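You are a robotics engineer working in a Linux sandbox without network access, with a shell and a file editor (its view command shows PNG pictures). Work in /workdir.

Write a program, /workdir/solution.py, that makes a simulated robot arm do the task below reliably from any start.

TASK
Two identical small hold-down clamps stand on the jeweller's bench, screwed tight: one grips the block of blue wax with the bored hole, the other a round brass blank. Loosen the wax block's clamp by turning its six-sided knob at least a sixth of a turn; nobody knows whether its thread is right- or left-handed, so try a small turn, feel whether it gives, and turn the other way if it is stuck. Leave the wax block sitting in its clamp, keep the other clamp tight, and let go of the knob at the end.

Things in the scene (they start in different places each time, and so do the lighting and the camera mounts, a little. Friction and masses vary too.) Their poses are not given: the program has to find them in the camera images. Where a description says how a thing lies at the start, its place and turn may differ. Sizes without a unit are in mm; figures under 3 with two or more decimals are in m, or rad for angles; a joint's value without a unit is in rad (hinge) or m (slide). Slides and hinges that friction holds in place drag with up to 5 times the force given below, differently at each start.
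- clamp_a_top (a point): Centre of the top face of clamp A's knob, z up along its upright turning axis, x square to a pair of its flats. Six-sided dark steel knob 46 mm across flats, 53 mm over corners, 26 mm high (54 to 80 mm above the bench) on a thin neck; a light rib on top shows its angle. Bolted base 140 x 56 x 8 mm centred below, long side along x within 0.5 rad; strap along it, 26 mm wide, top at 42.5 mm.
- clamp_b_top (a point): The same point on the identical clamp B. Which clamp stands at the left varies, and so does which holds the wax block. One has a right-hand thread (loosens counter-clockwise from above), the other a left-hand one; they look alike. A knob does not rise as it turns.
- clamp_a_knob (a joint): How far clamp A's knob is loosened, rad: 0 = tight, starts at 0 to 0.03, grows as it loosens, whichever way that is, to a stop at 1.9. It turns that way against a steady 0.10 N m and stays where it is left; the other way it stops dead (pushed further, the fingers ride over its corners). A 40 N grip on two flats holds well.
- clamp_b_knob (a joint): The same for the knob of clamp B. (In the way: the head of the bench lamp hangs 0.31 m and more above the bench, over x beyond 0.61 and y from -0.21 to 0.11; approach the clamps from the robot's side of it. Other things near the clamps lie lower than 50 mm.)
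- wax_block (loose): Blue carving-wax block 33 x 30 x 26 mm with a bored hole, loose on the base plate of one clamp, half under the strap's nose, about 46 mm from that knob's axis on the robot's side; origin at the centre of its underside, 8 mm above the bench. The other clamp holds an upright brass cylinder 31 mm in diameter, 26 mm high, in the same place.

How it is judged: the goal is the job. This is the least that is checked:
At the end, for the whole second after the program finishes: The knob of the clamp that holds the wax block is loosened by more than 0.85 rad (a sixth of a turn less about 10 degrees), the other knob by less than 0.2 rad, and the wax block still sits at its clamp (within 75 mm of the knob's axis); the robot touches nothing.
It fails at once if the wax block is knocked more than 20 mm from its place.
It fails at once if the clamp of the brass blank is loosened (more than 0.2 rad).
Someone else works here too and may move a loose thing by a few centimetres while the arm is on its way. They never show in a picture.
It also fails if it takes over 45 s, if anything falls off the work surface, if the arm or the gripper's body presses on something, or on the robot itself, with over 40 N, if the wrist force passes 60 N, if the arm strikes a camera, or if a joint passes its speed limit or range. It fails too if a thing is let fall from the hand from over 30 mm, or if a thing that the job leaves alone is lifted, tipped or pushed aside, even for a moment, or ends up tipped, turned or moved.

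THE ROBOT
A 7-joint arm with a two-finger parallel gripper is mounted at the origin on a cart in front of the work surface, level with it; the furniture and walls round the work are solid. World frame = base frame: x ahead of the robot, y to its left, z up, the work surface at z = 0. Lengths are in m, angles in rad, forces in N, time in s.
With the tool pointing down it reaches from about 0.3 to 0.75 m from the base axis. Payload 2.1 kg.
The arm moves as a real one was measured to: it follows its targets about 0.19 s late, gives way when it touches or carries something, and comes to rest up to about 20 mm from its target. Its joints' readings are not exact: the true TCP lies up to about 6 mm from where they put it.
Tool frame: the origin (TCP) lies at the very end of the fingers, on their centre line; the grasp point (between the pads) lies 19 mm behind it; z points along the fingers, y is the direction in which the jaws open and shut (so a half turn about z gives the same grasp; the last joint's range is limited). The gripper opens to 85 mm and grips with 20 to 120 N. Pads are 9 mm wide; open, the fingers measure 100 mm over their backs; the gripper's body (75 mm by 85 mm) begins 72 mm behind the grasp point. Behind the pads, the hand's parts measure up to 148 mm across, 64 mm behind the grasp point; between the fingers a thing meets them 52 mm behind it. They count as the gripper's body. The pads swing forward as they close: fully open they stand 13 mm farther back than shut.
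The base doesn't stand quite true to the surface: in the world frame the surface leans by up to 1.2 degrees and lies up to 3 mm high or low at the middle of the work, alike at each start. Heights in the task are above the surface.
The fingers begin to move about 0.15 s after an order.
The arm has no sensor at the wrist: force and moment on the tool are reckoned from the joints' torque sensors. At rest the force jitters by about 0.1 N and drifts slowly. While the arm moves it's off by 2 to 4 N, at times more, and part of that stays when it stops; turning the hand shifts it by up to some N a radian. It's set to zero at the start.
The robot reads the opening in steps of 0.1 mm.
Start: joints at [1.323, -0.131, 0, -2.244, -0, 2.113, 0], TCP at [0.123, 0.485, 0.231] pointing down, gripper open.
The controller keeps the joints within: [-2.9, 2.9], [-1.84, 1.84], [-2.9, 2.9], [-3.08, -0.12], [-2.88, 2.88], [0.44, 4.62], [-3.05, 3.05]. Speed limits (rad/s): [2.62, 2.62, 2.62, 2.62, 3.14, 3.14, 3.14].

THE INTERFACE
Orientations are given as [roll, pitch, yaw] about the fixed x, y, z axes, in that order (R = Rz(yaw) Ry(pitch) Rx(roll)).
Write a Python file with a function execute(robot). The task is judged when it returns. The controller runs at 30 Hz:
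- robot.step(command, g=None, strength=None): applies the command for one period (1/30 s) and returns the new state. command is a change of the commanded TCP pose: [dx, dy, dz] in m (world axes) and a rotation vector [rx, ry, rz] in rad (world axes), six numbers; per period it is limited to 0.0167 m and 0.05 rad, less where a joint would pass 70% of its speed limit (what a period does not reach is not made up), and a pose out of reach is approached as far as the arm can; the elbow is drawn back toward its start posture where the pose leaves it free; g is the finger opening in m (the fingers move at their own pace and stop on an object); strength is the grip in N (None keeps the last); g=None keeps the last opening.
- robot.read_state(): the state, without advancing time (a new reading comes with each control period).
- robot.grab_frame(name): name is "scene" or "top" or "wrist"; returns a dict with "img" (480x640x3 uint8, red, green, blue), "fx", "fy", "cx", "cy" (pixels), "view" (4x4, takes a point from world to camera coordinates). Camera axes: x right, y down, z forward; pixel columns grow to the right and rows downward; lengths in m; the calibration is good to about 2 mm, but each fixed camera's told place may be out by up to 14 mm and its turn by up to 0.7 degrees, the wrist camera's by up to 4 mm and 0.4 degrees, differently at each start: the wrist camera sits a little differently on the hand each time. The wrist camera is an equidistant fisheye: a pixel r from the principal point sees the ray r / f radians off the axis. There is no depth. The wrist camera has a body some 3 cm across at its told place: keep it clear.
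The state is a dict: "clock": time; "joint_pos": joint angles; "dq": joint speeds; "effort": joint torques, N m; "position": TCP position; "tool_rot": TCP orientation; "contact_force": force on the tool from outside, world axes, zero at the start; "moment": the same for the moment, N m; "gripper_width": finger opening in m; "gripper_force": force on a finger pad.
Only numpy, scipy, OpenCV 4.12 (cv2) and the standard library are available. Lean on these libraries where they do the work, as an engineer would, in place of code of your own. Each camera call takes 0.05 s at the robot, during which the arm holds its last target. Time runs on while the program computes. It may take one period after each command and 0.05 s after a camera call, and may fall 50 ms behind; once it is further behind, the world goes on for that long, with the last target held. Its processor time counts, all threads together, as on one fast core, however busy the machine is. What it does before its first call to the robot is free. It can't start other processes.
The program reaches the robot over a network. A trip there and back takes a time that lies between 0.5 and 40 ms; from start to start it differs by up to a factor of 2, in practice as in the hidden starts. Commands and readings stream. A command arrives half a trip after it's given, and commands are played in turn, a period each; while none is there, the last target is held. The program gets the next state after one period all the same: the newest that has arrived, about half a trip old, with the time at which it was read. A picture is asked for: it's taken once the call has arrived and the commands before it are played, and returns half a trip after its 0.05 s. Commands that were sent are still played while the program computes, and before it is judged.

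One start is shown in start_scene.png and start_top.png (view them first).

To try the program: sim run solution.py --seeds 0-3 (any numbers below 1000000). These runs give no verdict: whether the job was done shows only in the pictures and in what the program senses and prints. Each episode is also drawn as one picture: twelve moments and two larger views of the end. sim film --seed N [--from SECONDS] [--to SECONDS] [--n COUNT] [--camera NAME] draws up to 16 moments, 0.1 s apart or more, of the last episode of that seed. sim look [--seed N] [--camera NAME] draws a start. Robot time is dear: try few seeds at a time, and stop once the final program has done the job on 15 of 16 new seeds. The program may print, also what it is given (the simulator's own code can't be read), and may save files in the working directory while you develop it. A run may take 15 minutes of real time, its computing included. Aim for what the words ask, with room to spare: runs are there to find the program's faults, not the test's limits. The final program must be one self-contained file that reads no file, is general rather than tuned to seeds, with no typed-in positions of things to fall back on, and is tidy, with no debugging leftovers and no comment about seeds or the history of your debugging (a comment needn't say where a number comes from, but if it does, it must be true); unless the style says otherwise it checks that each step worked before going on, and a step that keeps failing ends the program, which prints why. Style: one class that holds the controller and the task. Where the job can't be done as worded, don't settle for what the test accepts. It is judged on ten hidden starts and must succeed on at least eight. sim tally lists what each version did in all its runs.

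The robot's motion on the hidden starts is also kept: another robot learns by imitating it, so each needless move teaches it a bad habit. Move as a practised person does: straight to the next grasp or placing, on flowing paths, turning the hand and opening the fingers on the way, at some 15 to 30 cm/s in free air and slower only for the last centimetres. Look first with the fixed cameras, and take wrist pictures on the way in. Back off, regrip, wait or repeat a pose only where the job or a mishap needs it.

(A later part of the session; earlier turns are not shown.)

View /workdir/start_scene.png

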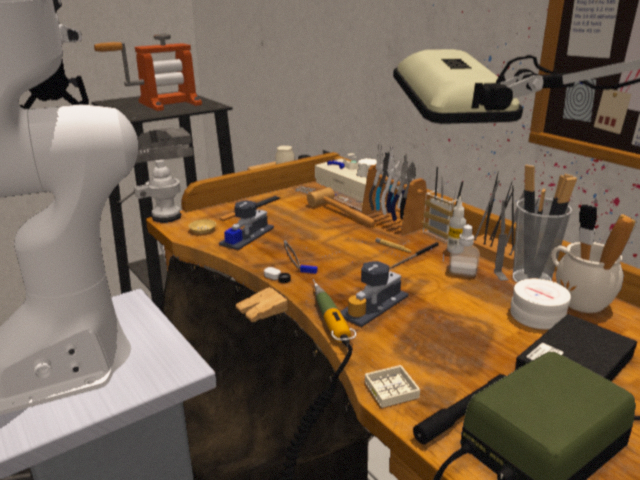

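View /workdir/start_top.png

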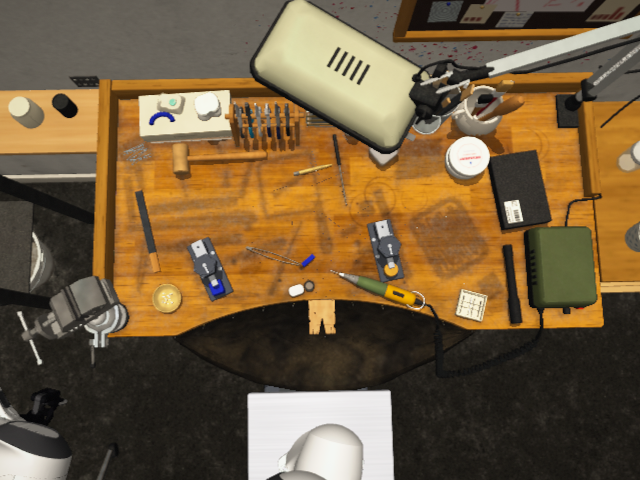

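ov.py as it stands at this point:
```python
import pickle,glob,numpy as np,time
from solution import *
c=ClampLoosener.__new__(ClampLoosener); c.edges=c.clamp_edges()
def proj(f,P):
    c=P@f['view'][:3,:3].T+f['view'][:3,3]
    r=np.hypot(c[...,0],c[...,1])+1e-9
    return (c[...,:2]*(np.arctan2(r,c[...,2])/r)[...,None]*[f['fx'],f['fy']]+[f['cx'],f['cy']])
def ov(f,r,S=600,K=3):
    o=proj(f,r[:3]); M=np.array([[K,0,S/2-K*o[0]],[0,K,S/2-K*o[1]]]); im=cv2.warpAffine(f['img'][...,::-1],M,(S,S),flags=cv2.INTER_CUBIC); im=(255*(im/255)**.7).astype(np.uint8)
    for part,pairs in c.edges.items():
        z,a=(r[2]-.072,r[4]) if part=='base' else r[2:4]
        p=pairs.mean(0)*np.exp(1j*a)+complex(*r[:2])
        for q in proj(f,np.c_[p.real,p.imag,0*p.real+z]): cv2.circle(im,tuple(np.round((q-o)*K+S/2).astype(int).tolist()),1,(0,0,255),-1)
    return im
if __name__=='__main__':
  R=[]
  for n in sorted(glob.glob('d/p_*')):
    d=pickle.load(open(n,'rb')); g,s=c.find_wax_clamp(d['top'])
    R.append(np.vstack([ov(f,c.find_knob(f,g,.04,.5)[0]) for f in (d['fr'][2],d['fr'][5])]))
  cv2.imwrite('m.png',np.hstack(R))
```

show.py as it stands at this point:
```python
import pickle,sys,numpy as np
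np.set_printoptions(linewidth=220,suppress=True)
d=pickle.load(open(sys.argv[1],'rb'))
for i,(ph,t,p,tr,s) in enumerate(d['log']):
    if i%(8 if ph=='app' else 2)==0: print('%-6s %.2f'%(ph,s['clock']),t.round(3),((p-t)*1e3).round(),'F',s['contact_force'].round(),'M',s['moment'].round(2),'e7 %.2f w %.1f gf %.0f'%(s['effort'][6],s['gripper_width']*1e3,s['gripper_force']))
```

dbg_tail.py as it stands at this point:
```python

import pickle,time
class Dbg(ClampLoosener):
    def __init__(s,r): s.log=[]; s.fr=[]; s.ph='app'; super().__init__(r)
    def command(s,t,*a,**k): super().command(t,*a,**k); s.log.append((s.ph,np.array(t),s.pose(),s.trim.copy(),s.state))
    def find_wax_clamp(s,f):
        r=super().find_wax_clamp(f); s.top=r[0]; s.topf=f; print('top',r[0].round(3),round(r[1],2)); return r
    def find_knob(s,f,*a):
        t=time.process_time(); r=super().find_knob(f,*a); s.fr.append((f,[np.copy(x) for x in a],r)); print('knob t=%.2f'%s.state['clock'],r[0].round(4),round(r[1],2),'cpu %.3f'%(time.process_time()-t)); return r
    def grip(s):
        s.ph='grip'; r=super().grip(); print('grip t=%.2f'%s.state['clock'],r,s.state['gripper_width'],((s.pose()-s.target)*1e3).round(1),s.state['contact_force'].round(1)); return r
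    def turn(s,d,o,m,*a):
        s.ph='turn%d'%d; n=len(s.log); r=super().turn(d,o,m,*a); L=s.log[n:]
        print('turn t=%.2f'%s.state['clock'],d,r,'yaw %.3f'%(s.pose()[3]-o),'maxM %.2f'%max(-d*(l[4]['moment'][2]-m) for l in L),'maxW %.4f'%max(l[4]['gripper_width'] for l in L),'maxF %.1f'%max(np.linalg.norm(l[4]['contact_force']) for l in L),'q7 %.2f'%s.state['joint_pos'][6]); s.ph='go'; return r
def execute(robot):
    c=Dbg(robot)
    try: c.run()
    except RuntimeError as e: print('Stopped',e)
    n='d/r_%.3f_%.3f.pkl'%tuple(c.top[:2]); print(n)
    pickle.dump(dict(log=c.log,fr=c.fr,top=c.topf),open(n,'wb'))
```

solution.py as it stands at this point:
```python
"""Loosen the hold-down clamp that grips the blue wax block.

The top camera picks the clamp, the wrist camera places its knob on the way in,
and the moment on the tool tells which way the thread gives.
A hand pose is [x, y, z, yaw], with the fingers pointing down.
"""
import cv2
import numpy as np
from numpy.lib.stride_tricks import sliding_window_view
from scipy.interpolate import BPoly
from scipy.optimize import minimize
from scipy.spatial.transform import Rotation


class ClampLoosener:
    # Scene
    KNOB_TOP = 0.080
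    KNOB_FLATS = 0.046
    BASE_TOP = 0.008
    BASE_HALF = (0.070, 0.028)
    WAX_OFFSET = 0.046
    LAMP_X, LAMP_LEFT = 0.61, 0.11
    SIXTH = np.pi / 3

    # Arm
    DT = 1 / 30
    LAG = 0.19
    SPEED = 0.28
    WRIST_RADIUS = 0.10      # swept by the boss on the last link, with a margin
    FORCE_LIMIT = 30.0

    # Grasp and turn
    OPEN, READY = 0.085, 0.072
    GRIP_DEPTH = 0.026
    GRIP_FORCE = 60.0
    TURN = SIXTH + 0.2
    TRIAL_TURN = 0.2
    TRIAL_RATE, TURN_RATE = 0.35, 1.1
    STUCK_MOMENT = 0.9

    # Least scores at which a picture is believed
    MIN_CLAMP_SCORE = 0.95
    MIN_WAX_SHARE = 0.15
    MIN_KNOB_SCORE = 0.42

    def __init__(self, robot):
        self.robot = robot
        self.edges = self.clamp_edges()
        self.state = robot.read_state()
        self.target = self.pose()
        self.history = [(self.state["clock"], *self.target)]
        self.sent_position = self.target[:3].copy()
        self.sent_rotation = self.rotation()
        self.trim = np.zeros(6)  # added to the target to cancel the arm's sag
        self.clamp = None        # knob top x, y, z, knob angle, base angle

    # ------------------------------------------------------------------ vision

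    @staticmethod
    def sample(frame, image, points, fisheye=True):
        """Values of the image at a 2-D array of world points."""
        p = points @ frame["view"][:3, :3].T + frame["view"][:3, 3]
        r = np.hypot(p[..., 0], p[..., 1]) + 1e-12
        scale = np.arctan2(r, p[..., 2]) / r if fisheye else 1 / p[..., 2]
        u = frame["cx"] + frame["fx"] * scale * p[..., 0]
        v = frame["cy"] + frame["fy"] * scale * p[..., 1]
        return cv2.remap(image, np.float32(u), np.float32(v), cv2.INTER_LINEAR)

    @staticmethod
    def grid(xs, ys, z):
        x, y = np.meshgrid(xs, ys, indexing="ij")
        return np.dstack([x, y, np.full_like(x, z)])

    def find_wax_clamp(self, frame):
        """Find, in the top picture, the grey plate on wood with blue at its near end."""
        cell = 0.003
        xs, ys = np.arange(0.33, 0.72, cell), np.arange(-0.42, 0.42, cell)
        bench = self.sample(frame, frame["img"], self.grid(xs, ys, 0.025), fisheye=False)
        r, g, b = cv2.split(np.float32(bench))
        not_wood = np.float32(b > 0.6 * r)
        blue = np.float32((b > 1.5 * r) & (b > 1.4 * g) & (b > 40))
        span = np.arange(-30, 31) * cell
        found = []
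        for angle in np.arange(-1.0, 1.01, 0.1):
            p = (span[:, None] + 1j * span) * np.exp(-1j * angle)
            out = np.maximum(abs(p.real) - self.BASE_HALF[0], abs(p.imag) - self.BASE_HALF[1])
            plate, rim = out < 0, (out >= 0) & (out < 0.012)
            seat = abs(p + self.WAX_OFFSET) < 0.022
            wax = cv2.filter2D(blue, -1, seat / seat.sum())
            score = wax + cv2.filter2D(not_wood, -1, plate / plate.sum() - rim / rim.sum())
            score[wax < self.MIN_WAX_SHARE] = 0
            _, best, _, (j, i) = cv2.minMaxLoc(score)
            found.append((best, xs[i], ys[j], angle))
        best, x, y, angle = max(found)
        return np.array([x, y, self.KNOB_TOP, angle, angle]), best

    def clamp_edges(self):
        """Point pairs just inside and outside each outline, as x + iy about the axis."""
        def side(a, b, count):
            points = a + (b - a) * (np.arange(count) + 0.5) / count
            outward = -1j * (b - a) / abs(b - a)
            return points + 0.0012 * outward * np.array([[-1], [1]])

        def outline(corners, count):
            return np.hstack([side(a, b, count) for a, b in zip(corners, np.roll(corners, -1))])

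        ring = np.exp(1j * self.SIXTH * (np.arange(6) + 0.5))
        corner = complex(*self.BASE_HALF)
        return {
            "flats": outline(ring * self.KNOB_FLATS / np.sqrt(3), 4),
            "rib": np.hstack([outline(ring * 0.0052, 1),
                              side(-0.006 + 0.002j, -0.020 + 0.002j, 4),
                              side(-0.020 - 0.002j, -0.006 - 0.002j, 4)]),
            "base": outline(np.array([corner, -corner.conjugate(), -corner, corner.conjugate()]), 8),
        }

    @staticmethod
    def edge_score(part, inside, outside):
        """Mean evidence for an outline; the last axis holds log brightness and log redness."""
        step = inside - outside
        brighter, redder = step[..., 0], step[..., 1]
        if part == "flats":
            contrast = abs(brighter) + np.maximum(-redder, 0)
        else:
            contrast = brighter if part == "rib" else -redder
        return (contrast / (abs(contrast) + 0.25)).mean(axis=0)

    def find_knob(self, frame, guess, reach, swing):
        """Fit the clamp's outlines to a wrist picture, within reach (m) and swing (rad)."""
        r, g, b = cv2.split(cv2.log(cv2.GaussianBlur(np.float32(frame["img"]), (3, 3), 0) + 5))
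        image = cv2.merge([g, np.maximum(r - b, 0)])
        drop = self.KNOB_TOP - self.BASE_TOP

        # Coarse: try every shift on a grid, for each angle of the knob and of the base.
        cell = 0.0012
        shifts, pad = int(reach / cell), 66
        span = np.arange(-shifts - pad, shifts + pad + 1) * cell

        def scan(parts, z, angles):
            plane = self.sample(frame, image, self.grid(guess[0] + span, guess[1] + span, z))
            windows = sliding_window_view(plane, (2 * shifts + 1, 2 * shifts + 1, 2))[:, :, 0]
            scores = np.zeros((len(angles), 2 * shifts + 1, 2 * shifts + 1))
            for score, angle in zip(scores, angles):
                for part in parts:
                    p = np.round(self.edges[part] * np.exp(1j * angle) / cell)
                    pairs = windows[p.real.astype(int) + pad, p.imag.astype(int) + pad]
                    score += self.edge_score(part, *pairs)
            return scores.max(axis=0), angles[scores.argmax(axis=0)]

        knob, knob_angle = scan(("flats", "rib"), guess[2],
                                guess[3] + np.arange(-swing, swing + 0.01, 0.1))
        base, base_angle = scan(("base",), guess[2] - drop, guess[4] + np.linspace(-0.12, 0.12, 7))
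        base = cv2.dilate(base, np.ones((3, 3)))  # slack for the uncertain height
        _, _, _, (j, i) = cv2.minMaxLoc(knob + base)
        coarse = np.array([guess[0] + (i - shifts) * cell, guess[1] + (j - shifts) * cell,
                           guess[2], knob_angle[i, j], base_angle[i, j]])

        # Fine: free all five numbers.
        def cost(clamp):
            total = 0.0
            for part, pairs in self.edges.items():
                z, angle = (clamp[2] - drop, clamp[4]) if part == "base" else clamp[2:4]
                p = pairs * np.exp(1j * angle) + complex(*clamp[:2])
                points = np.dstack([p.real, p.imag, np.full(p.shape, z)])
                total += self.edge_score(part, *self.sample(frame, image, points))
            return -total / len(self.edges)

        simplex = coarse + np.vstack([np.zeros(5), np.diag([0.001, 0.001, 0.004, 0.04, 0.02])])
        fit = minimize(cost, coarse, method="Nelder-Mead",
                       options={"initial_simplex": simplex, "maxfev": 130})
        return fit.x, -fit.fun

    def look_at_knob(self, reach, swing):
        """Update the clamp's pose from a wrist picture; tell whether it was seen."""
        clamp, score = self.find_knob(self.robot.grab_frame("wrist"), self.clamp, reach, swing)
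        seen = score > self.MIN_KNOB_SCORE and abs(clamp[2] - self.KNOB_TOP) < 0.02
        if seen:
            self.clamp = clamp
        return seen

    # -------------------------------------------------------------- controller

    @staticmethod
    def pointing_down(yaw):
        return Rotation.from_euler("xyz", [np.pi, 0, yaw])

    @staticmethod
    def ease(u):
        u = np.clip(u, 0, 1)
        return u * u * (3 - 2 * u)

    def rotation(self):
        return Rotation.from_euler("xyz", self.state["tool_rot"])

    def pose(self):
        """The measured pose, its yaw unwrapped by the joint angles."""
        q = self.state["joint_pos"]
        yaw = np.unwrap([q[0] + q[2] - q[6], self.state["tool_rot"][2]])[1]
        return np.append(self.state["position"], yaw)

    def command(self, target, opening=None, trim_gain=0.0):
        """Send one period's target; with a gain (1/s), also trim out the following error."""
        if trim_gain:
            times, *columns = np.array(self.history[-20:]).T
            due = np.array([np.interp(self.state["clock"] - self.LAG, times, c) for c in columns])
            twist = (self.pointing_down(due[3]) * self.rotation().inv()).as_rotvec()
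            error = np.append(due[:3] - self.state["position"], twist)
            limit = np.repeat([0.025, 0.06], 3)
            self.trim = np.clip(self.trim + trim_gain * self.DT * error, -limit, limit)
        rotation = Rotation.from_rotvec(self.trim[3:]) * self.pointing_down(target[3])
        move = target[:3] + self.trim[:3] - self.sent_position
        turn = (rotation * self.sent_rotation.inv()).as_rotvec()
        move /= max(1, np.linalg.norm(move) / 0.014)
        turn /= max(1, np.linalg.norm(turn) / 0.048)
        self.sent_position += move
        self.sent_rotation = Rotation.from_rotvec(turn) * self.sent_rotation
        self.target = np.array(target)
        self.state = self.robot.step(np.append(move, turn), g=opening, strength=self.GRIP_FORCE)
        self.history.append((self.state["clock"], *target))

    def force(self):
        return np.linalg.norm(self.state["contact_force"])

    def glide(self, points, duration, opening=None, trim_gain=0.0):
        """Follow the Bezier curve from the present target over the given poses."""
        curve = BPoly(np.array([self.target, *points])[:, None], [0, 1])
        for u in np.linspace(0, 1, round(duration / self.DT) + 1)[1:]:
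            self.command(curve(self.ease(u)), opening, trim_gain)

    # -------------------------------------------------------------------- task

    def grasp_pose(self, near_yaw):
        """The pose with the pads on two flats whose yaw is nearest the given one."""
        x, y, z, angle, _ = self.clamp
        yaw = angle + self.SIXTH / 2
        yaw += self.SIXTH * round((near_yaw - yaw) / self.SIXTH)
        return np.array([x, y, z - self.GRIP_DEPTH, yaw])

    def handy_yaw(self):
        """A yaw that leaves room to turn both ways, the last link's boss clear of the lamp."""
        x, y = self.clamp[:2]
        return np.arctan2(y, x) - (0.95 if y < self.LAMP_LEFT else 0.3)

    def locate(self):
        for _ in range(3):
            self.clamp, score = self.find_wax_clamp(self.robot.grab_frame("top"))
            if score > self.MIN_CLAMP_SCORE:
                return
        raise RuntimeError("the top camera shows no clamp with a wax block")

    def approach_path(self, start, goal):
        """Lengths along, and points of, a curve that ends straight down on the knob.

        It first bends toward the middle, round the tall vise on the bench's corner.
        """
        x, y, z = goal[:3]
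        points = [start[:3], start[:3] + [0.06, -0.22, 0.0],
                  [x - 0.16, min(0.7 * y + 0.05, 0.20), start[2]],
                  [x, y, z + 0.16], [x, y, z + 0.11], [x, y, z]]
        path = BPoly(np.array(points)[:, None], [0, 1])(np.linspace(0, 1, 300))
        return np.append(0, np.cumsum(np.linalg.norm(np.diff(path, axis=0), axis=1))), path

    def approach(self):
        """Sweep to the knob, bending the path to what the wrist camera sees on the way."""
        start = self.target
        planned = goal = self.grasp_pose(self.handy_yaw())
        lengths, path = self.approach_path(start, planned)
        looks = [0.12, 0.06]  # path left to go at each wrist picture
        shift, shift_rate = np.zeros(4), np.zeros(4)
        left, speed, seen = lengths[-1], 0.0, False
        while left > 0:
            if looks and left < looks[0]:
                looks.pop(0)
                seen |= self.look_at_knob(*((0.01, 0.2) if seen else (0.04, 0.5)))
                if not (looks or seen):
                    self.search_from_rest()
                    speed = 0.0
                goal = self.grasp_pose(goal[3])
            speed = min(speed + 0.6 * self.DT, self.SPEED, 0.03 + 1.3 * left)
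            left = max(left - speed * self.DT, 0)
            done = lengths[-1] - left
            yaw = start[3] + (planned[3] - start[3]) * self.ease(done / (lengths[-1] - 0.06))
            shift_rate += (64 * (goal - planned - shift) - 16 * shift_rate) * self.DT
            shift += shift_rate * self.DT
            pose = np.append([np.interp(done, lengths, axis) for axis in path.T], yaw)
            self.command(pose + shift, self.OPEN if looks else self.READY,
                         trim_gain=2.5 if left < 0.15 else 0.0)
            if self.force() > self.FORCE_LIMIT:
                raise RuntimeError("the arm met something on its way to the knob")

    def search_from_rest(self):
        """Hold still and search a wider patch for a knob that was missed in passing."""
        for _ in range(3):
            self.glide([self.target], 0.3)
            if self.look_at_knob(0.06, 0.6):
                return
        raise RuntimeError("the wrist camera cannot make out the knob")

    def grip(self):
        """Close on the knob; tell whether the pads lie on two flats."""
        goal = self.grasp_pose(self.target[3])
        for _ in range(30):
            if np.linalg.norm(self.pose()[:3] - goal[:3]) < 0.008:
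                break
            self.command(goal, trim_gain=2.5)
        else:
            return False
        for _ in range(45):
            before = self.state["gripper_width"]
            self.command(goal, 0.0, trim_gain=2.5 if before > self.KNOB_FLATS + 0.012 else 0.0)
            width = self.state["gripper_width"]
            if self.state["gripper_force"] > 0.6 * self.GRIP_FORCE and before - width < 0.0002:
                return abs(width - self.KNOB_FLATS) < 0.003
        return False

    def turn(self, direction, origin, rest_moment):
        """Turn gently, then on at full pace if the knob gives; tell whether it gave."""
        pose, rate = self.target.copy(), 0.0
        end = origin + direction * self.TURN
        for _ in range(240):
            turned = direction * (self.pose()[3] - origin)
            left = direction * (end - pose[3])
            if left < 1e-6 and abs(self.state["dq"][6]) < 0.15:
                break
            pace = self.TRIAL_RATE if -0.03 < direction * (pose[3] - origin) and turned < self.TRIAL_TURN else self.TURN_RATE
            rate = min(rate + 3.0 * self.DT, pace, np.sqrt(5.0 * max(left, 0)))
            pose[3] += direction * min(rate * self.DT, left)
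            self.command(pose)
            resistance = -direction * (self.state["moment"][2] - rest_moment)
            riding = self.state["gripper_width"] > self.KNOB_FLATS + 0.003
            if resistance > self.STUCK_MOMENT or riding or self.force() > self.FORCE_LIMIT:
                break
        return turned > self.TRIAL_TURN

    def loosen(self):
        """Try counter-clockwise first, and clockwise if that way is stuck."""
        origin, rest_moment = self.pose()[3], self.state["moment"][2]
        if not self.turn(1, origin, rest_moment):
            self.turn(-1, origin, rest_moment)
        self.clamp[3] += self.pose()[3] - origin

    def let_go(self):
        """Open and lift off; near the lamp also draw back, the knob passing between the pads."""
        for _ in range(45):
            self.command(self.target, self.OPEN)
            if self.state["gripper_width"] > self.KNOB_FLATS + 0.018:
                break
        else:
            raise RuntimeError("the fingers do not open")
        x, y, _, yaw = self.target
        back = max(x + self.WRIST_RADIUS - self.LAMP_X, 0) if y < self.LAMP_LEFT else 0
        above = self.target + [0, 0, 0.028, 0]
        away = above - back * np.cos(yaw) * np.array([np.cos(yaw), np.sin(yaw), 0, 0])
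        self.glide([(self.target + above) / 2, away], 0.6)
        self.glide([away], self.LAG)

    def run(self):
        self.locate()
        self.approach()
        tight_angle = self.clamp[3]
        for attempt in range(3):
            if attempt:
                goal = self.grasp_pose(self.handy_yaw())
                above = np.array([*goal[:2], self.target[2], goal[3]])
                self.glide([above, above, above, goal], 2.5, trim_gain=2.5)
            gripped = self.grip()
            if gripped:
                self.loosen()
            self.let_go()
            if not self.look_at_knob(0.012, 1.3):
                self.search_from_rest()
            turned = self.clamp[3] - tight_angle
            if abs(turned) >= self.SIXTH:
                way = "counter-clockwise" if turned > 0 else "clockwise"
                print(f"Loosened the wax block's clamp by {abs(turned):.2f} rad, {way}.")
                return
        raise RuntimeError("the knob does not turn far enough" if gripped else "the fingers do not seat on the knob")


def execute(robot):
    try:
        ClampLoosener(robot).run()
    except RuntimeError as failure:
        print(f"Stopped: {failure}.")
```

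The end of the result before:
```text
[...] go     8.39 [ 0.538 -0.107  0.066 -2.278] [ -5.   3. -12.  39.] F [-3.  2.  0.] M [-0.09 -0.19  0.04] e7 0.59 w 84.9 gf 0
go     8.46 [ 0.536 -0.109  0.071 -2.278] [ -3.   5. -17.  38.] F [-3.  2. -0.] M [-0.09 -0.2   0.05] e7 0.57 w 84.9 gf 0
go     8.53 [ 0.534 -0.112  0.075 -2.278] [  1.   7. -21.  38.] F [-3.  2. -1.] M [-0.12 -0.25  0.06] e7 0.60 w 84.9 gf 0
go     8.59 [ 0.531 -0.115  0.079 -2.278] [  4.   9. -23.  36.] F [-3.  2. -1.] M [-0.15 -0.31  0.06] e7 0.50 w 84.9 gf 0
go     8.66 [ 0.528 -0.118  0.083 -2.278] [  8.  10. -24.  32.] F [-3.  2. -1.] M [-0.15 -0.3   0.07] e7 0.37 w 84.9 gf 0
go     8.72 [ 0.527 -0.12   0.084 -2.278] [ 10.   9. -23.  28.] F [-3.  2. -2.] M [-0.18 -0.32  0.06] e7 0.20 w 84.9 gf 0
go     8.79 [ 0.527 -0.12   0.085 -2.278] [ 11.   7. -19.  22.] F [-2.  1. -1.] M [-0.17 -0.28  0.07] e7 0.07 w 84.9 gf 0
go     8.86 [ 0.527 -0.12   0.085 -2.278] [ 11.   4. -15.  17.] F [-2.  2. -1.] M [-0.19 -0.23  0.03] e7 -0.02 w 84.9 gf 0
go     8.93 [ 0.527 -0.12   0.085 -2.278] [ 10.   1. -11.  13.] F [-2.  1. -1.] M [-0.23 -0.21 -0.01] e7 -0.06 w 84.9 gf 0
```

```bash
cd /workdir; python3 - <<'E'
s=open('solution.py').read()
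def rep(a,b):
    global s
    assert s.count(a)==1,a
    s=s.replace(a,b)
rep("    LAG = 0.19\n","    LAG = 0.225              # from giving a target to reading it back\n")
rep("""    TURN = SIXTH + 0.2
    TRIAL_TURN = 0.2
""","""    TURN = SIXTH + 0.27
    TRIAL_TURN = 0.16        # a knob that follows this far is giving
""")
rep("STUCK_MOMENT = 0.9","STUCK_MOMENT = 1.2       # well above the thread's drag of at most 0.5 N m")
rep("""    BASE_TOP = 0.008
""","""    ABOVE_TOP = {"flats": -0.001, "rib": 0.001, "base": -0.072}  # heights of the outlines
""")
rep("        drop = self.KNOB_TOP - self.BASE_TOP\n","")
rep("""scan(("base",), guess[2] - drop, guess[4] + np""","""scan(("base",), guess[2] + self.ABOVE_TOP["base"],
                                guess[4] + np""")
rep("""z, angle = (clamp[2] - drop, clamp[4]) if part == "base" else clamp[2:4]""","""angle = clamp[4] if part == "base" else clamp[3]""")
rep("np.full(p.shape, z)","np.full(p.shape, clamp[2] + self.ABOVE_TOP[part])")
rep("""        corner = complex(*self.BASE_HALF)
""","""        plate = (self.BASE_HALF * np.array([[1, 1], [-1, 1], [-1, -1], [1, -1]])) @ [1, 1j]
""")
rep("np.array([corner, -corner.conjugate(), -corner, corner.conjugate()])","plate")
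rep("""    def glide(self""",'''    def check_clear(self):
        """Stop pushing and end the job if the arm has run into something."""
        if self.force() > self.FORCE_LIMIT:
            here = self.pose()
            for _ in range(8):
                self.command(here)
            raise RuntimeError("the arm ran into something")

    def glide(self''')
rep("points, duration, opening=None, trim_gain","points, duration, trim_gain")
rep("""self.ease(u)), opening, trim_gain)
""","""self.ease(u)), trim_gain=trim_gain)
            self.check_clear()
""")
rep("""            if self.force() > self.FORCE_LIMIT:
                raise RuntimeError("the arm met something on its way to the knob")
""","            self.check_clear()\n")
rep("left < 0.15 else","left < 0.12 else")
s=s.replace("trim_gain=2.5","trim_gain=self.TRIM_GAIN")
rep("    SPEED = 0.28\n","    SPEED = 0.28\n    TRIM_GAIN = 2.2\n")
a=s.index("    def grip(self)"); b=s.index("    def let_go")
s=s[:a]+'''    def grip(self):
        """Close on the knob; tell whether the pads lie on two flats."""
        goal = self.grasp_pose(self.target[3])
        for _ in range(30):
            if np.linalg.norm(self.pose()[:3] - goal[:3]) < 0.010:
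                break
            self.command(goal, trim_gain=self.TRIM_GAIN)
            self.check_clear()
        else:
            return False
        for _ in range(45):
            before = self.state["gripper_width"]
            free = before > self.KNOB_FLATS + 0.012
            self.command(goal, 0.0, trim_gain=self.TRIM_GAIN if free else 0.0)
            width = self.state["gripper_width"]
            if self.state["gripper_force"] > 0.6 * self.GRIP_FORCE and before - width < 0.0002:
                return -0.005 < width - self.KNOB_FLATS < 0.002
        return False

    def turn(self, direction, angle, origin, rest_moment):
        """Turn gently, then on at full pace if the knob gives; tell whether it gave."""
        pose, rate = self.target.copy(), 0.0
        pose[3] = origin  # drops any strain left from a try the other way
        seated_width = self.state["gripper_width"]
        for _ in range(240):
            gives = direction * (self.pose()[3] - origin) > self.TRIAL_TURN
            left = max(angle - direction * (pose[3] - origin), 0)
            if left < 1e-6 and abs(self.state["dq"][6]) < 0.15:
                break
            pace = self.TURN_RATE if gives else self.TRIAL_RATE
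            rate = min(rate + 3.0 * self.DT, pace, np.sqrt(5.0 * left))
            pose[3] += direction * min(rate * self.DT, left)
            self.command(pose)
            resistance = -direction * (self.state["moment"][2] - rest_moment)
            riding_up = self.state["gripper_width"] > seated_width + 0.002
            if resistance > self.STUCK_MOMENT or riding_up or self.force() > self.FORCE_LIMIT:
                break
        return gives

    def loosen(self, turned, rest_moment):
        """Go on the way the knob has turned; if it has not, try counter-clockwise first."""
        origin = self.pose()[3]
        directions = [np.sign(turned)] if abs(turned) > self.TRIAL_TURN else [1, -1]
        for direction in directions:
            if self.turn(direction, self.TURN - abs(turned), origin, rest_moment):
                break
        self.clamp[3] += self.pose()[3] - origin

'''+s[b:]
a=s.index("    def run(self)"); b=s.index("def execute")
s=s[:a]+'''    def return_to_knob(self):
        """Come down on the knob again after a grip or a turn that fell short."""
        goal = self.grasp_pose(self.handy_yaw())
        turned_back = np.append(self.target[:3], goal[3])
        above = np.array([*goal[:2], self.target[2], goal[3]])
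        self.glide([turned_back, above, goal], 1.2 + 1.2 * abs(goal[3] - self.target[3]),
                   trim_gain=self.TRIM_GAIN)

    def run(self):
        self.locate()
        self.approach()
        tight_angle, turned = self.clamp[3], 0.0
        for attempt in range(3):
            if attempt:
                self.return_to_knob()
            rest_moment = self.state["moment"][2]
            gripped = self.grip()
            if gripped:
                self.loosen(turned, rest_moment)
            self.let_go()
            if not self.look_at_knob(0.012, 1.3):
                self.search_from_rest()
            turned = self.clamp[3] - tight_angle
            if abs(turned) >= self.SIXTH:
                way = "counter-clockwise" if turned > 0 else "clockwise"
                print(f"Loosened the wax block's clamp by {abs(turned):.2f} rad, {way}.")
                return
        raise RuntimeError(f"the knob has turned only {abs(turned):.2f} rad" if gripped
                           else "the fingers do not seat on the knob")


'''+s[b:]
open('solution.py','w').write(s)
E
sed -i 's/def turn(s,d,o,m,\*a)/def turn(s,d,an,o,m)/; s/super().turn(d,o,m,\*a)/super().turn(d,an,o,m)/' dbg_tail.py
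cat > t5.py <<'E'
from ov import *
F=[x for n in glob.glob('d/r_*') for x in pickle.load(open(n,'rb'))['fr']]
for fl in (0,-.001,-.002,-.003):
  for rb in (0,.001,.002):
    c.ABOVE_TOP=dict(flats=fl,rib=rb,base=-.072)
    R=[c.find_knob(f,*a) for f,a,r in F]
    print(fl,rb,np.mean([r[1] for r in R]).round(3),np.mean([r[0][2] for r in R]).round(4),np.round([r[0][3]-r[0][4] for r in R],2)[:12])
E
python3 t5.py; cat solution.py dbg_tail.py > dbg.py; sim run dbg.py --seeds 3-6
```

```text
0 0 0.577 0.0857 [-0.05 -0.07 -1.24 -0.05 -0.03 -1.2 ]
0 0.001 0.583 0.0855 [-0.04 -0.06 -1.23 -0.05 -0.04 -1.2 ]
0 0.002 0.587 0.0853 [-0.03 -0.06 -1.21 -0.05 -0.04 -1.2 ]
-0.001 0 0.581 0.0862 [-0.04 -0.06 -1.23 -0.04 -0.03 -1.2 ]
-0.001 0.001 0.585 0.086 [-0.03 -0.06 -1.23 -0.05 -0.03 -1.2 ]
-0.001 0.002 0.588 0.086 [-0.03 -0.05 -1.22 -0.07 -0.04 -1.2 ]
-0.002 0 0.583 0.087 [-0.04 -0.05 -1.22 -0.05 -0.04 -1.19]
-0.002 0.001 0.586 0.0867 [-0.03 -0.05 -1.23 -0.05 -0.04 -1.2 ]
-0.002 0.002 0.588 0.0869 [-0.03 -0.05 -1.22 -0.06 -0.04 -1.21]
-0.003 0 0.582 0.0875 [-0.03 -0.06 -1.23 -0.07 -0.04 -1.2 ]
-0.003 0.001 0.586 0.0874 [-0.02 -0.05 -1.21 -0.05 -0.04 -1.2 ]
-0.003 0.002 0.586 0.0874 [-0.02 -0.04 -1.22 -0.06 -0.05 -1.21]
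seed 3: ran (9.68 s)
  peaks (forces smoothed over 0.04 s; joint_speed as a share of its limit): {'wrist_N': 15.58, 'joint_speed': 0.34}
  printed:
    top [ 0.462 -0.168  0.08   0.1    0.1  ] 1.37
    knob t=2.92 [ 0.4654 -0.1637  0.0877  0.0548  0.097 ] 0.48 cpu 0.036
    knob t=3.40 [ 0.465  -0.1634  0.0858  0.1017  0.0978] 0.54 cpu 0.023
    grip t=4.90 True 0.04356 [ 0.2 -0.9  0.1  0.6] [-5.9 -2.6  3.9]
    turn t=7.13 1 True yaw 1.281 maxM 0.48 maxW 0.0436 maxF 8.2 q7 -0.18
    knob t=8.30 [ 0.4653 -0.1612  0.0867  1.4176  0.0979] 0.54 cpu 0.020
    Loosened the wax block's clamp by 1.32 rad, counter-clockwise.
    d/r_0.462_-0.168.pkl
seed 4: ran (10.44 s)
  peaks (forces smoothed over 0.04 s; joint_speed as a share of its limit): {'wrist_N': 16.7, 'joint_speed': 0.34}
  printed:
    top [ 0.489 -0.234  0.08  -0.3   -0.3  ] 1.45
    knob t=3.17 [ 0.5055 -0.2481  0.0816 -0.3393 -0.2887] 0.52 cpu 0.040
    knob t=3.64 [ 0.5053 -0.248   0.0803 -0.2886 -0.2796] 0.58 cpu 0.016
    grip t=5.15 True 0.043923 [-0.9 -0.4  0.9 -3. ] [3.4 6.  3.9]
    turn t=5.62 1 False yaw 0.044 maxM 1.27 maxW 0.0439 maxF 10.2 q7 1.30
    turn t=7.88 -1 True yaw -1.245 maxM 0.56 maxW 0.0439 maxF 11.7 q7 2.57
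    knob t=9.05 [ 0.5044 -0.2475  0.0802 -1.5243 -0.2802] 0.57 cpu 0.023
    Loosened the wax block's clamp by 1.24 rad, clockwise.
    d/r_0.489_-0.234.pkl
seed 5: ran (9.64 s)
  peaks (forces smoothed over 0.04 s; joint_speed as a share of its limit): {'wrist_N': 17.55, 'joint_speed': 0.34}
  printed:
    top [ 0.456 -0.171  0.08  -0.2   -0.2  ] 1.4
    knob t=2.92 [ 0.4632 -0.1749  0.0843 -0.1792 -0.2136] 0.59 cpu 0.032
    knob t=3.39 [ 0.4631 -0.1749  0.0828 -0.1866 -0.2073] 0.62 cpu 0.020
    grip t=4.90 True 0.043802 [-1.5 -0.3 -0.2 -0.3] [ 0.1 -7.7  3.8]
    turn t=7.10 1 True yaw 1.292 maxM 0.52 maxW 0.0438 maxF 10.8 q7 0.08
    knob t=8.27 [ 0.4606 -0.1732  0.083   1.129  -0.2008] 0.62 cpu 0.026
    Loosened the wax block's clamp by 1.32 rad, counter-clockwise.
    d/r_0.456_-0.171.pkl
seed 6: ran (9.91 s)
  peaks (forces smoothed over 0.04 s; joint_speed as a share of its limit): {'wrist_N': 15.04, 'joint_speed': 0.35}
  printed:
    top [ 0.546  0.006  0.08  -0.1   -0.1  ] 1.33
    knob t=2.63 [ 0.5523  0.0075  0.0886 -0.1538 -0.142 ] 0.59 cpu 0.036
    knob t=3.11 [ 0.5518  0.0076  0.0883 -0.1378 -0.1427] 0.6 cpu 0.020
    grip t=4.62 True 0.043439 [  0.6  -1.6   0.  -15.2] [-2.1 -8.2  5.6]
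    turn t=5.09 1 False yaw 0.025 maxM 1.39 maxW 0.0434 maxF 10.9 q7 0.60
    turn t=7.36 -1 True yaw -1.260 maxM 0.54 maxW 0.0434 maxF 16.5 q7 1.88
    knob t=8.53 [ 0.5508  0.0062  0.089  -1.3865 -0.1253] 0.68 cpu 0.020
    Loosened the wax block's clamp by 1.25 rad, clockwise.
    d/r_0.546_0.006.pkl
seed 3 drawn, picture: /workdir/pics/film_11_3.png
seed 4 drawn, picture: /workdir/pics/film_11_4.png
seed 5 drawn, picture: /workdir/pics/film_11_5.png
seed 6 drawn, picture: /workdir/pics/film_11_6.png
4 run
```

View /workdir/pics/film_11_6.png

```bash
cd /workdir; python3 show.py d/r_0.546_0.006.pkl | sed -n 8,45p; sim film --seed 4 --from 3.8 --to 9.2 --n 9 --camera wrist
```

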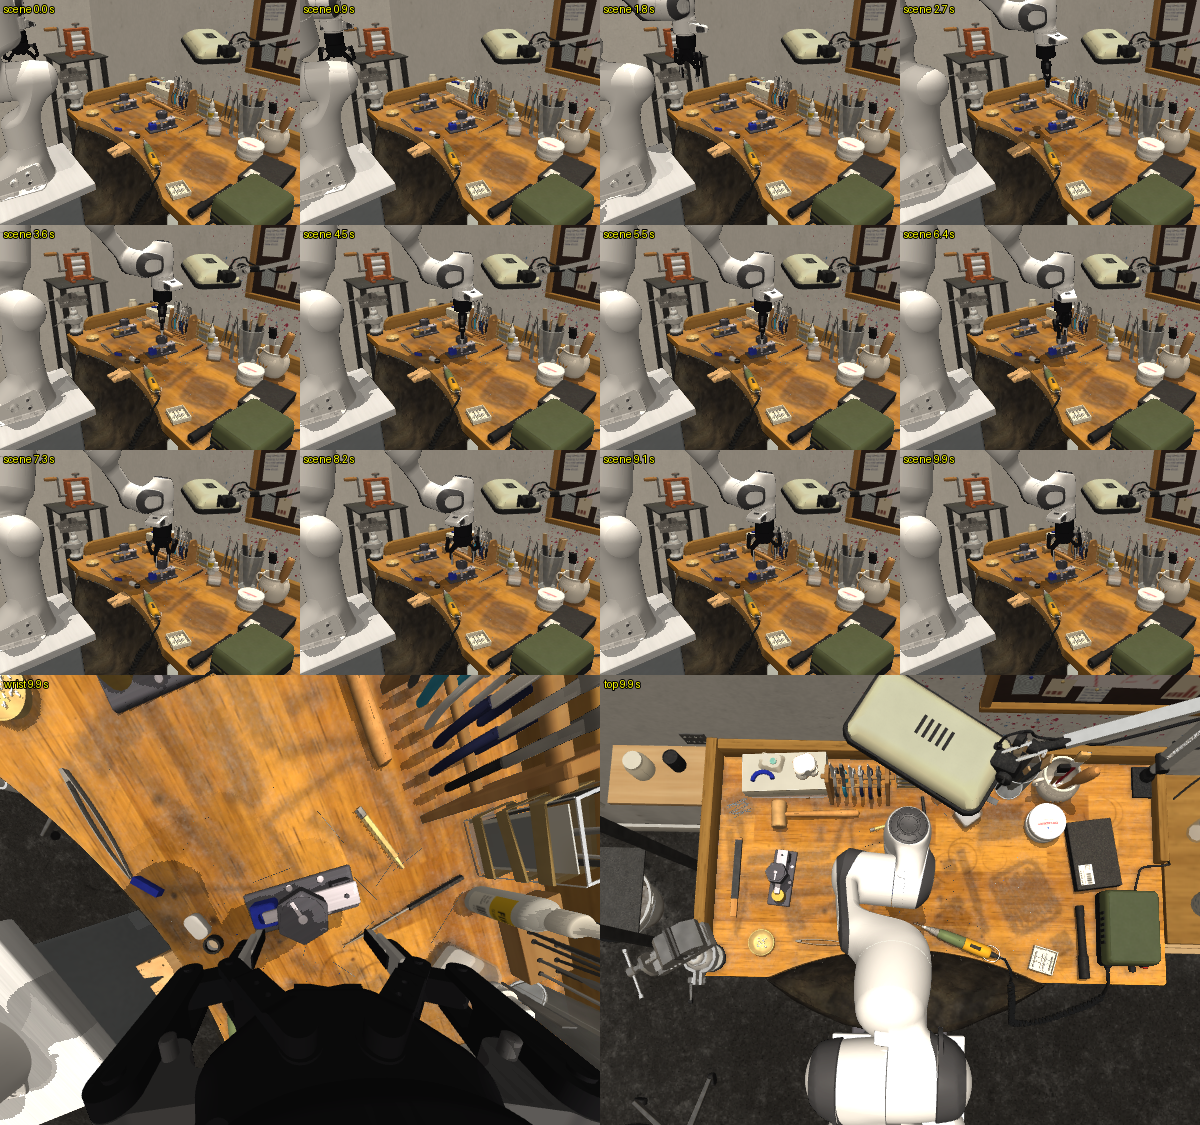

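```text
app    1.97 [ 0.389  0.105  0.216 -0.142] [-54.  41.   6. 259.] F [ 1. -3. -1.] M [-0.36 -0.21  0.44] e7 0.91 w 84.9 gf 0
app    2.23 [ 0.448  0.061  0.203 -0.388] [-59.  36.  13. 224.] F [ 0. -4.  0.] M [-0.57 -0.04  0.57] e7 1.04 w 84.9 gf 0
app    2.50 [ 0.503  0.026  0.18  -0.548] [-56.  26.  24. 155.] F [ 2. -6.  1.] M [-0.91 -0.23  1.06] e7 1.57 w 84.9 gf 0
app    2.84 [ 0.536  0.011  0.148 -0.631] [-29.   6.  19.  79.] F [ 1. -8.  0.] M [-1.07 -0.04  1.22] e7 1.81 w 84.9 gf 0
app    3.11 [ 0.549  0.008  0.12  -0.669] [-15.   2.  23.  38.] F [ 1. -7.  1.] M [-1.03 -0.02  1.24] e7 1.78 w 84.9 gf 0
app    3.46 [ 0.551  0.008  0.096 -0.664] [-1. -1. 15. -3.] F [ 2. -8.  1.] M [-1.1  -0.14  1.43] e7 1.84 w 73.2 gf 0
app    3.73 [ 0.552  0.008  0.079 -0.662] [  3.  -0.  14. -13.] F [ 1. -8.  1.] M [-1.06 -0.02  1.32] e7 1.47 w 72.0 gf 0
app    3.99 [ 0.552  0.008  0.067 -0.662] [  5.   0.  11. -18.] F [ 0. -7. -0.] M [-0.96 -0.18  1.26] e7 1.10 w 72.0 gf 0
grip   4.19 [ 0.552  0.008  0.062 -0.661] [  5.   0.   7. -19.] F [ 1. -7.  0.] M [-1.   -0.16  1.3 ] e7 0.91 w 72.0 gf 0
grip   4.26 [ 0.552  0.008  0.062 -0.661] [  5.   0.   5. -19.] F [ 1. -7.  0.] M [-1.02 -0.15  1.31] e7 0.86 w 72.0 gf 0
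grip   4.33 [ 0.552  0.008  0.062 -0.661] [  4.   0.   2. -19.] F [ 1. -7.  0.] M [-1.05 -0.14  1.33] e7 0.82 w 72.0 gf 0
grip   4.39 [ 0.552  0.008  0.062 -0.661] [  3.   1.   1. -19.] F [ 1. -7. -0.] M [-1.03 -0.21  1.34] e7 0.81 w 69.6 gf 0
grip   4.46 [ 0.552  0.008  0.062 -0.661] [  3.   1.  -0. -18.] F [ 1. -8. -0.] M [-1.06 -0.25  1.39] e7 0.85 w 59.9 gf 0
grip   4.53 [ 0.552  0.008  0.062 -0.661] [  2.   1.  -1. -16.] F [-10. -19.  17.] M [-5.37  3.49  1.51] e7 0.90 w 50.0 gf 9
grip   4.59 [ 0.552  0.008  0.062 -0.661] [  0.  -2.   0. -16.] F [  6.  -8. -13.] M [-1.68 -1.57  1.29] e7 1.08 w 43.4 gf 66
turn1  4.66 [ 0.552  0.008  0.062 -0.673] [ 1. -2.  0. -4.] F [-1. -8.  6.] M [-1.62  0.68  1.28] e7 0.75 w 43.4 gf 68
turn1  4.72 [ 0.552  0.008  0.062 -0.657] [  1.  -2.   0. -21.] F [-1. -9.  5.] M [-1.8   0.75  1.31] e7 0.76 w 43.4 gf 68
turn1  4.79 [ 0.552  0.008  0.062 -0.633] [  1.  -2.   0. -44.] F [-1. -9.  6.] M [-1.91  0.82  1.37] e7 0.89 w 43.4 gf 68
turn1  4.86 [ 0.552  0.008  0.062 -0.61 ] [  1.  -2.   0. -66.] F [-2. -9.  6.] M [-2.    0.89  1.15] e7 0.60 w 43.4 gf 68
turn1  4.92 [ 0.552  0.008  0.062 -0.587] [  1.  -2.   0. -83.] F [-1. -9.  6.] M [-2.13  0.88  1.06] e7 0.45 w 43.4 gf 68
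turn1  4.99 [ 0.552  0.008  0.062 -0.563] [  1.  -2.   0. -98.] F [-2. -9.  6.] M [-2.07  0.99  0.56] e7 0.05 w 43.4 gf 68
turn1  5.06 [ 0.552  0.008  0.062 -0.54 ] [   1.   -2.    0. -114.] F [-2. -8.  6.] M [-2.13  1.06  0.13] e7 -0.43 w 43.4 gf 68
turn-1 5.12 [ 0.552  0.008  0.062 -0.68 ] [ 1. -1.  0. 32.] F [-2. -8.  6.] M [-2.17  1.14 -0.26] e7 -0.82 w 43.4 gf 68
turn-1 5.19 [ 0.552  0.008  0.062 -0.697] [ 1. -1.  0. 55.] F [-2. -8.  6.] M [-2.24  1.21 -0.65] e7 -1.21 w 43.4 gf 68
turn-1 5.26 [ 0.552  0.008  0.062 -0.72 ] [ 1. -2.  0. 76.] F [-2. -6.  6.] M [-1.59  1.28 -0.34] e7 0.28 w 43.4 gf 68
turn-1 5.33 [ 0.552  0.008  0.062 -0.743] [ 1. -2.  0. 80.] F [-3. -8.  6.] M [-2.01  1.38  0.96] e7 1.39 w 43.4 gf 68
turn-1 5.39 [ 0.552  0.008  0.062 -0.767] [ 1. -2.  0. 90.] F [-3. -8.  7.] M [-2.3   1.53  1.61] e7 2.10 w 43.4 gf 69
turn-1 5.46 [ 0.552  0.008  0.062 -0.79 ] [  1.  -2.   0. 100.] F [-4. -9.  8.] M [-2.39  1.71  1.63] e7 2.15 w 43.4 gf 69
turn-1 5.53 [ 0.552  0.008  0.062 -0.813] [  1.  -2.   0. 106.] F [-4. -9.  8.] M [-2.53  1.9   1.66] e7 2.14 w 43.4 gf 69
turn-1 5.59 [ 0.552  0.008  0.062 -0.837] [  0.  -2.   0. 110.] F [ -4. -10.   8.] M [-2.64  1.82  1.74] e7 2.25 w 43.4 gf 69
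turn-1 5.66 [ 0.552  0.008  0.062 -0.86 ] [  0.  -2.   0. 111.] F [ -3. -10.   8.] M [-2.62  1.72  1.78] e7 2.22 w 43.4 gf 69
turn-1 5.72 [ 0.552  0.008  0.062 -0.883] [  0.  -2.   0. 112.] F [ -4. -10.   8.] M [-2.56  1.79  1.71] e7 2.17 w 43.4 gf 69
turn-1 5.79 [ 0.552  0.008  0.062 -0.907] [  0.  -2.   0. 113.] F [ -4. -10.   8.] M [-2.53  1.87  1.7 ] e7 2.17 w 43.4 gf 69
turn-1 5.86 [ 0.552  0.008  0.062 -0.93 ] [  0.  -2.   0. 113.] F [ -4. -10.   8.] M [-2.53  1.79  1.75] e7 2.21 w 43.4 gf 69
turn-1 5.92 [ 0.552  0.008  0.062 -0.953] [  0.  -2.   0. 113.] F [ -4. -10.   8.] M [-2.51  1.82  1.75] e7 2.20 w 43.4 gf 69
turn-1 5.99 [ 0.552  0.008  0.062 -0.987] [  0.  -2.   0. 123.] F [ -4. -10.   7.] M [-2.45  1.76  1.69] e7 2.14 w 43.4 gf 69
turn-1 6.06 [ 0.552  0.008  0.062 -1.033] [  0.  -2.   0. 146.] F [-4. -9.  7.] M [-2.35  1.76  1.61] e7 2.10 w 43.4 gf 69
turn-1 6.12 [ 0.552  0.008  0.062 -1.093] [  0.  -2.   0. 179.] F [ -4. -10.   8.] M [-2.37  1.86  1.62] e7 2.12 w 43.4 gf 69
picture: /workdir/pics/part_1_4.png
```

```bash
cd /workdir; python3 - <<'E'
s=open('solution.py').read()
a="""            if resistance > self.STUCK_MOMENT or riding_up or self.force() > self.FORCE_LIMIT:
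"""
assert a in s
s=s.replace(a,"""            limit = self.JAMMED_MOMENT if gives else self.STUCK_MOMENT
            if resistance > limit or riding_up or self.force() > self.HOLD_FORCE_LIMIT:
""")
s=s.replace("at most 0.5 N m\n","at most 0.5 N m\n    JAMMED_MOMENT = 2.6      # later in the turn, when the reading's zero has drifted\n    HOLD_FORCE_LIMIT = 40.0\n")
open('solution.py','w').write(s)
E
cat solution.py dbg_tail.py > dbg.py; for s in 10 19 26 29 30; do sim run dbg.py --seeds $s; done
```

View /workdir/pics/part_1_4.png

```text
seed 10: ran (10.44 s)
  peaks (forces smoothed over 0.04 s; joint_speed as a share of its limit): {'wrist_N': 10.5, 'joint_speed': 0.34}
  printed:
    top [ 0.531 -0.198  0.08   0.7    0.7  ] 1.39
    knob t=3.13 [ 0.5385 -0.2154  0.0847  0.7019  0.7012] 0.55 cpu 0.028
    knob t=3.61 [ 0.5379 -0.2147  0.0847  0.6855  0.7033] 0.58 cpu 0.016
    grip t=5.12 True 0.043802 [ 4.  -0.1  0.  -0.1] [-0.6  0.1  4.9]
    turn t=5.59 1 False yaw 0.039 maxM 1.34 maxW 0.0438 maxF 6.3 q7 0.38
    turn t=7.89 -1 True yaw -1.241 maxM 0.45 maxW 0.0438 maxF 8.6 q7 1.66
    knob t=9.06 [ 0.5343 -0.2122  0.0832 -0.6031  0.6935] 0.59 cpu 0.023
    Loosened the wax block's clamp by 1.29 rad, clockwise.
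    d/r_0.531_-0.198.pkl
seed 10 drawn, picture: /workdir/pics/film_12_10.png
1 run
seed 19: ran (9.31 s)
  peaks (forces smoothed over 0.04 s; joint_speed as a share of its limit): {'wrist_N': 11.02, 'joint_speed': 0.34}
  printed:
    top [ 0.51   0.309  0.08  -0.    -0.   ] 1.31
    knob t=2.07 [ 0.5143  0.2936  0.0834 -0.0154  0.0394] 0.5 cpu 0.028
    knob t=2.54 [0.5121 0.2936 0.085  0.0455 0.0495] 0.56 cpu 0.016
    grip t=4.05 True 0.043802 [-0.4  3.8  0.4  1.5] [-0.6 -0.7  2. ]
    turn t=4.48 1 False yaw 0.029 maxM 1.35 maxW 0.0439 maxF 5.6 q7 -0.14
    turn t=6.75 -1 True yaw -1.246 maxM 0.49 maxW 0.0439 maxF 8.5 q7 1.11
    knob t=7.92 [ 0.509   0.2925  0.0857 -1.2022  0.0471] 0.58 cpu 0.016
    Loosened the wax block's clamp by 1.25 rad, clockwise.
    d/r_0.510_0.309.pkl
seed 19 drawn, picture: /workdir/pics/film_13_19.png
1 run
seed 26: ran (10.14 s)
  peaks (forces smoothed over 0.04 s; joint_speed as a share of its limit): {'wrist_N': 15.36, 'joint_speed': 0.35}
  printed:
    top [ 0.504 -0.123  0.08  -0.5   -0.5  ] 1.47
    knob t=2.87 [ 0.5279 -0.1412  0.0874 -0.5624 -0.5151] 0.51 cpu 0.024
    knob t=3.34 [ 0.5275 -0.1404  0.0856 -0.5203 -0.5177] 0.53 cpu 0.016
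    grip t=4.85 True 0.04356 [ 1.9 -2.1  0.8 -0.4] [-2.8  2.6  6.4]
    turn t=5.32 1 False yaw 0.043 maxM 1.36 maxW 0.0436 maxF 6.3 q7 0.67
    turn t=7.58 -1 True yaw -1.243 maxM 0.67 maxW 0.0437 maxF 14.6 q7 1.96
    knob t=8.75 [ 0.5212 -0.1375  0.0861 -1.7862 -0.5082] 0.61 cpu 0.019
    Loosened the wax block's clamp by 1.27 rad, clockwise.
    d/r_0.504_-0.123.pkl
seed 26 drawn, picture: /workdir/pics/film_14_26.png
1 run
seed 29: ran (10.64 s)
  peaks (forces smoothed over 0.04 s; joint_speed as a share of its limit): {'wrist_N': 15.72, 'joint_speed': 0.34}
  printed:
    top [ 0.477 -0.3    0.08  -0.3   -0.3  ] 1.44
    knob t=3.37 [ 0.4827 -0.3152  0.087  -0.3026 -0.2555] 0.51 cpu 0.028
    knob t=3.85 [ 0.482  -0.3147  0.0848 -0.2588 -0.2547] 0.56 cpu 0.016
    grip t=5.33 True 0.04356 [-1.7 -0.6  0.9 -3. ] [-11.8  -4.8   5.6]
    turn t=5.79 1 False yaw 0.032 maxM 1.38 maxW 0.0436 maxF 14.6 q7 1.14
    turn t=8.09 -1 True yaw -1.236 maxM 1.25 maxW 0.0436 maxF 21.0 q7 2.41
    knob t=9.26 [ 0.4779 -0.3115  0.0852 -1.5191 -0.2447] 0.57 cpu 0.019
    Loosened the wax block's clamp by 1.26 rad, clockwise.
    d/r_0.477_-0.300.pkl
seed 29 drawn, picture: /workdir/pics/film_15_29.png
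1 run
seed 30: ran (9.07 s)
  peaks (forces smoothed over 0.04 s; joint_speed as a share of its limit): {'wrist_N': 11.44, 'joint_speed': 0.33}
  printed:
    top [ 0.558  0.165  0.08  -0.1   -0.1  ] 1.42
    knob t=2.33 [ 0.5842  0.1738  0.0831 -0.0266 -0.0312] 0.5 cpu 0.024
    knob t=2.82 [ 0.5832  0.1746  0.0814 -0.0465 -0.0593] 0.58 cpu 0.016
    grip t=4.33 True 0.044044 [3.6 3.4 0.7 1.7] [-1.5 -1.2  4.6]
    turn t=6.53 1 True yaw 1.283 maxM 0.33 maxW 0.0440 maxF 12.2 q7 -1.46
    knob t=7.69 [ 0.5785  0.1755  0.0851  1.2429 -0.0651] 0.61 cpu 0.016
    Loosened the wax block's clamp by 1.29 rad, counter-clockwise.
    d/r_0.558_0.165.pkl
seed 30 drawn, picture: /workdir/pics/film_16_30.png
1 run
```

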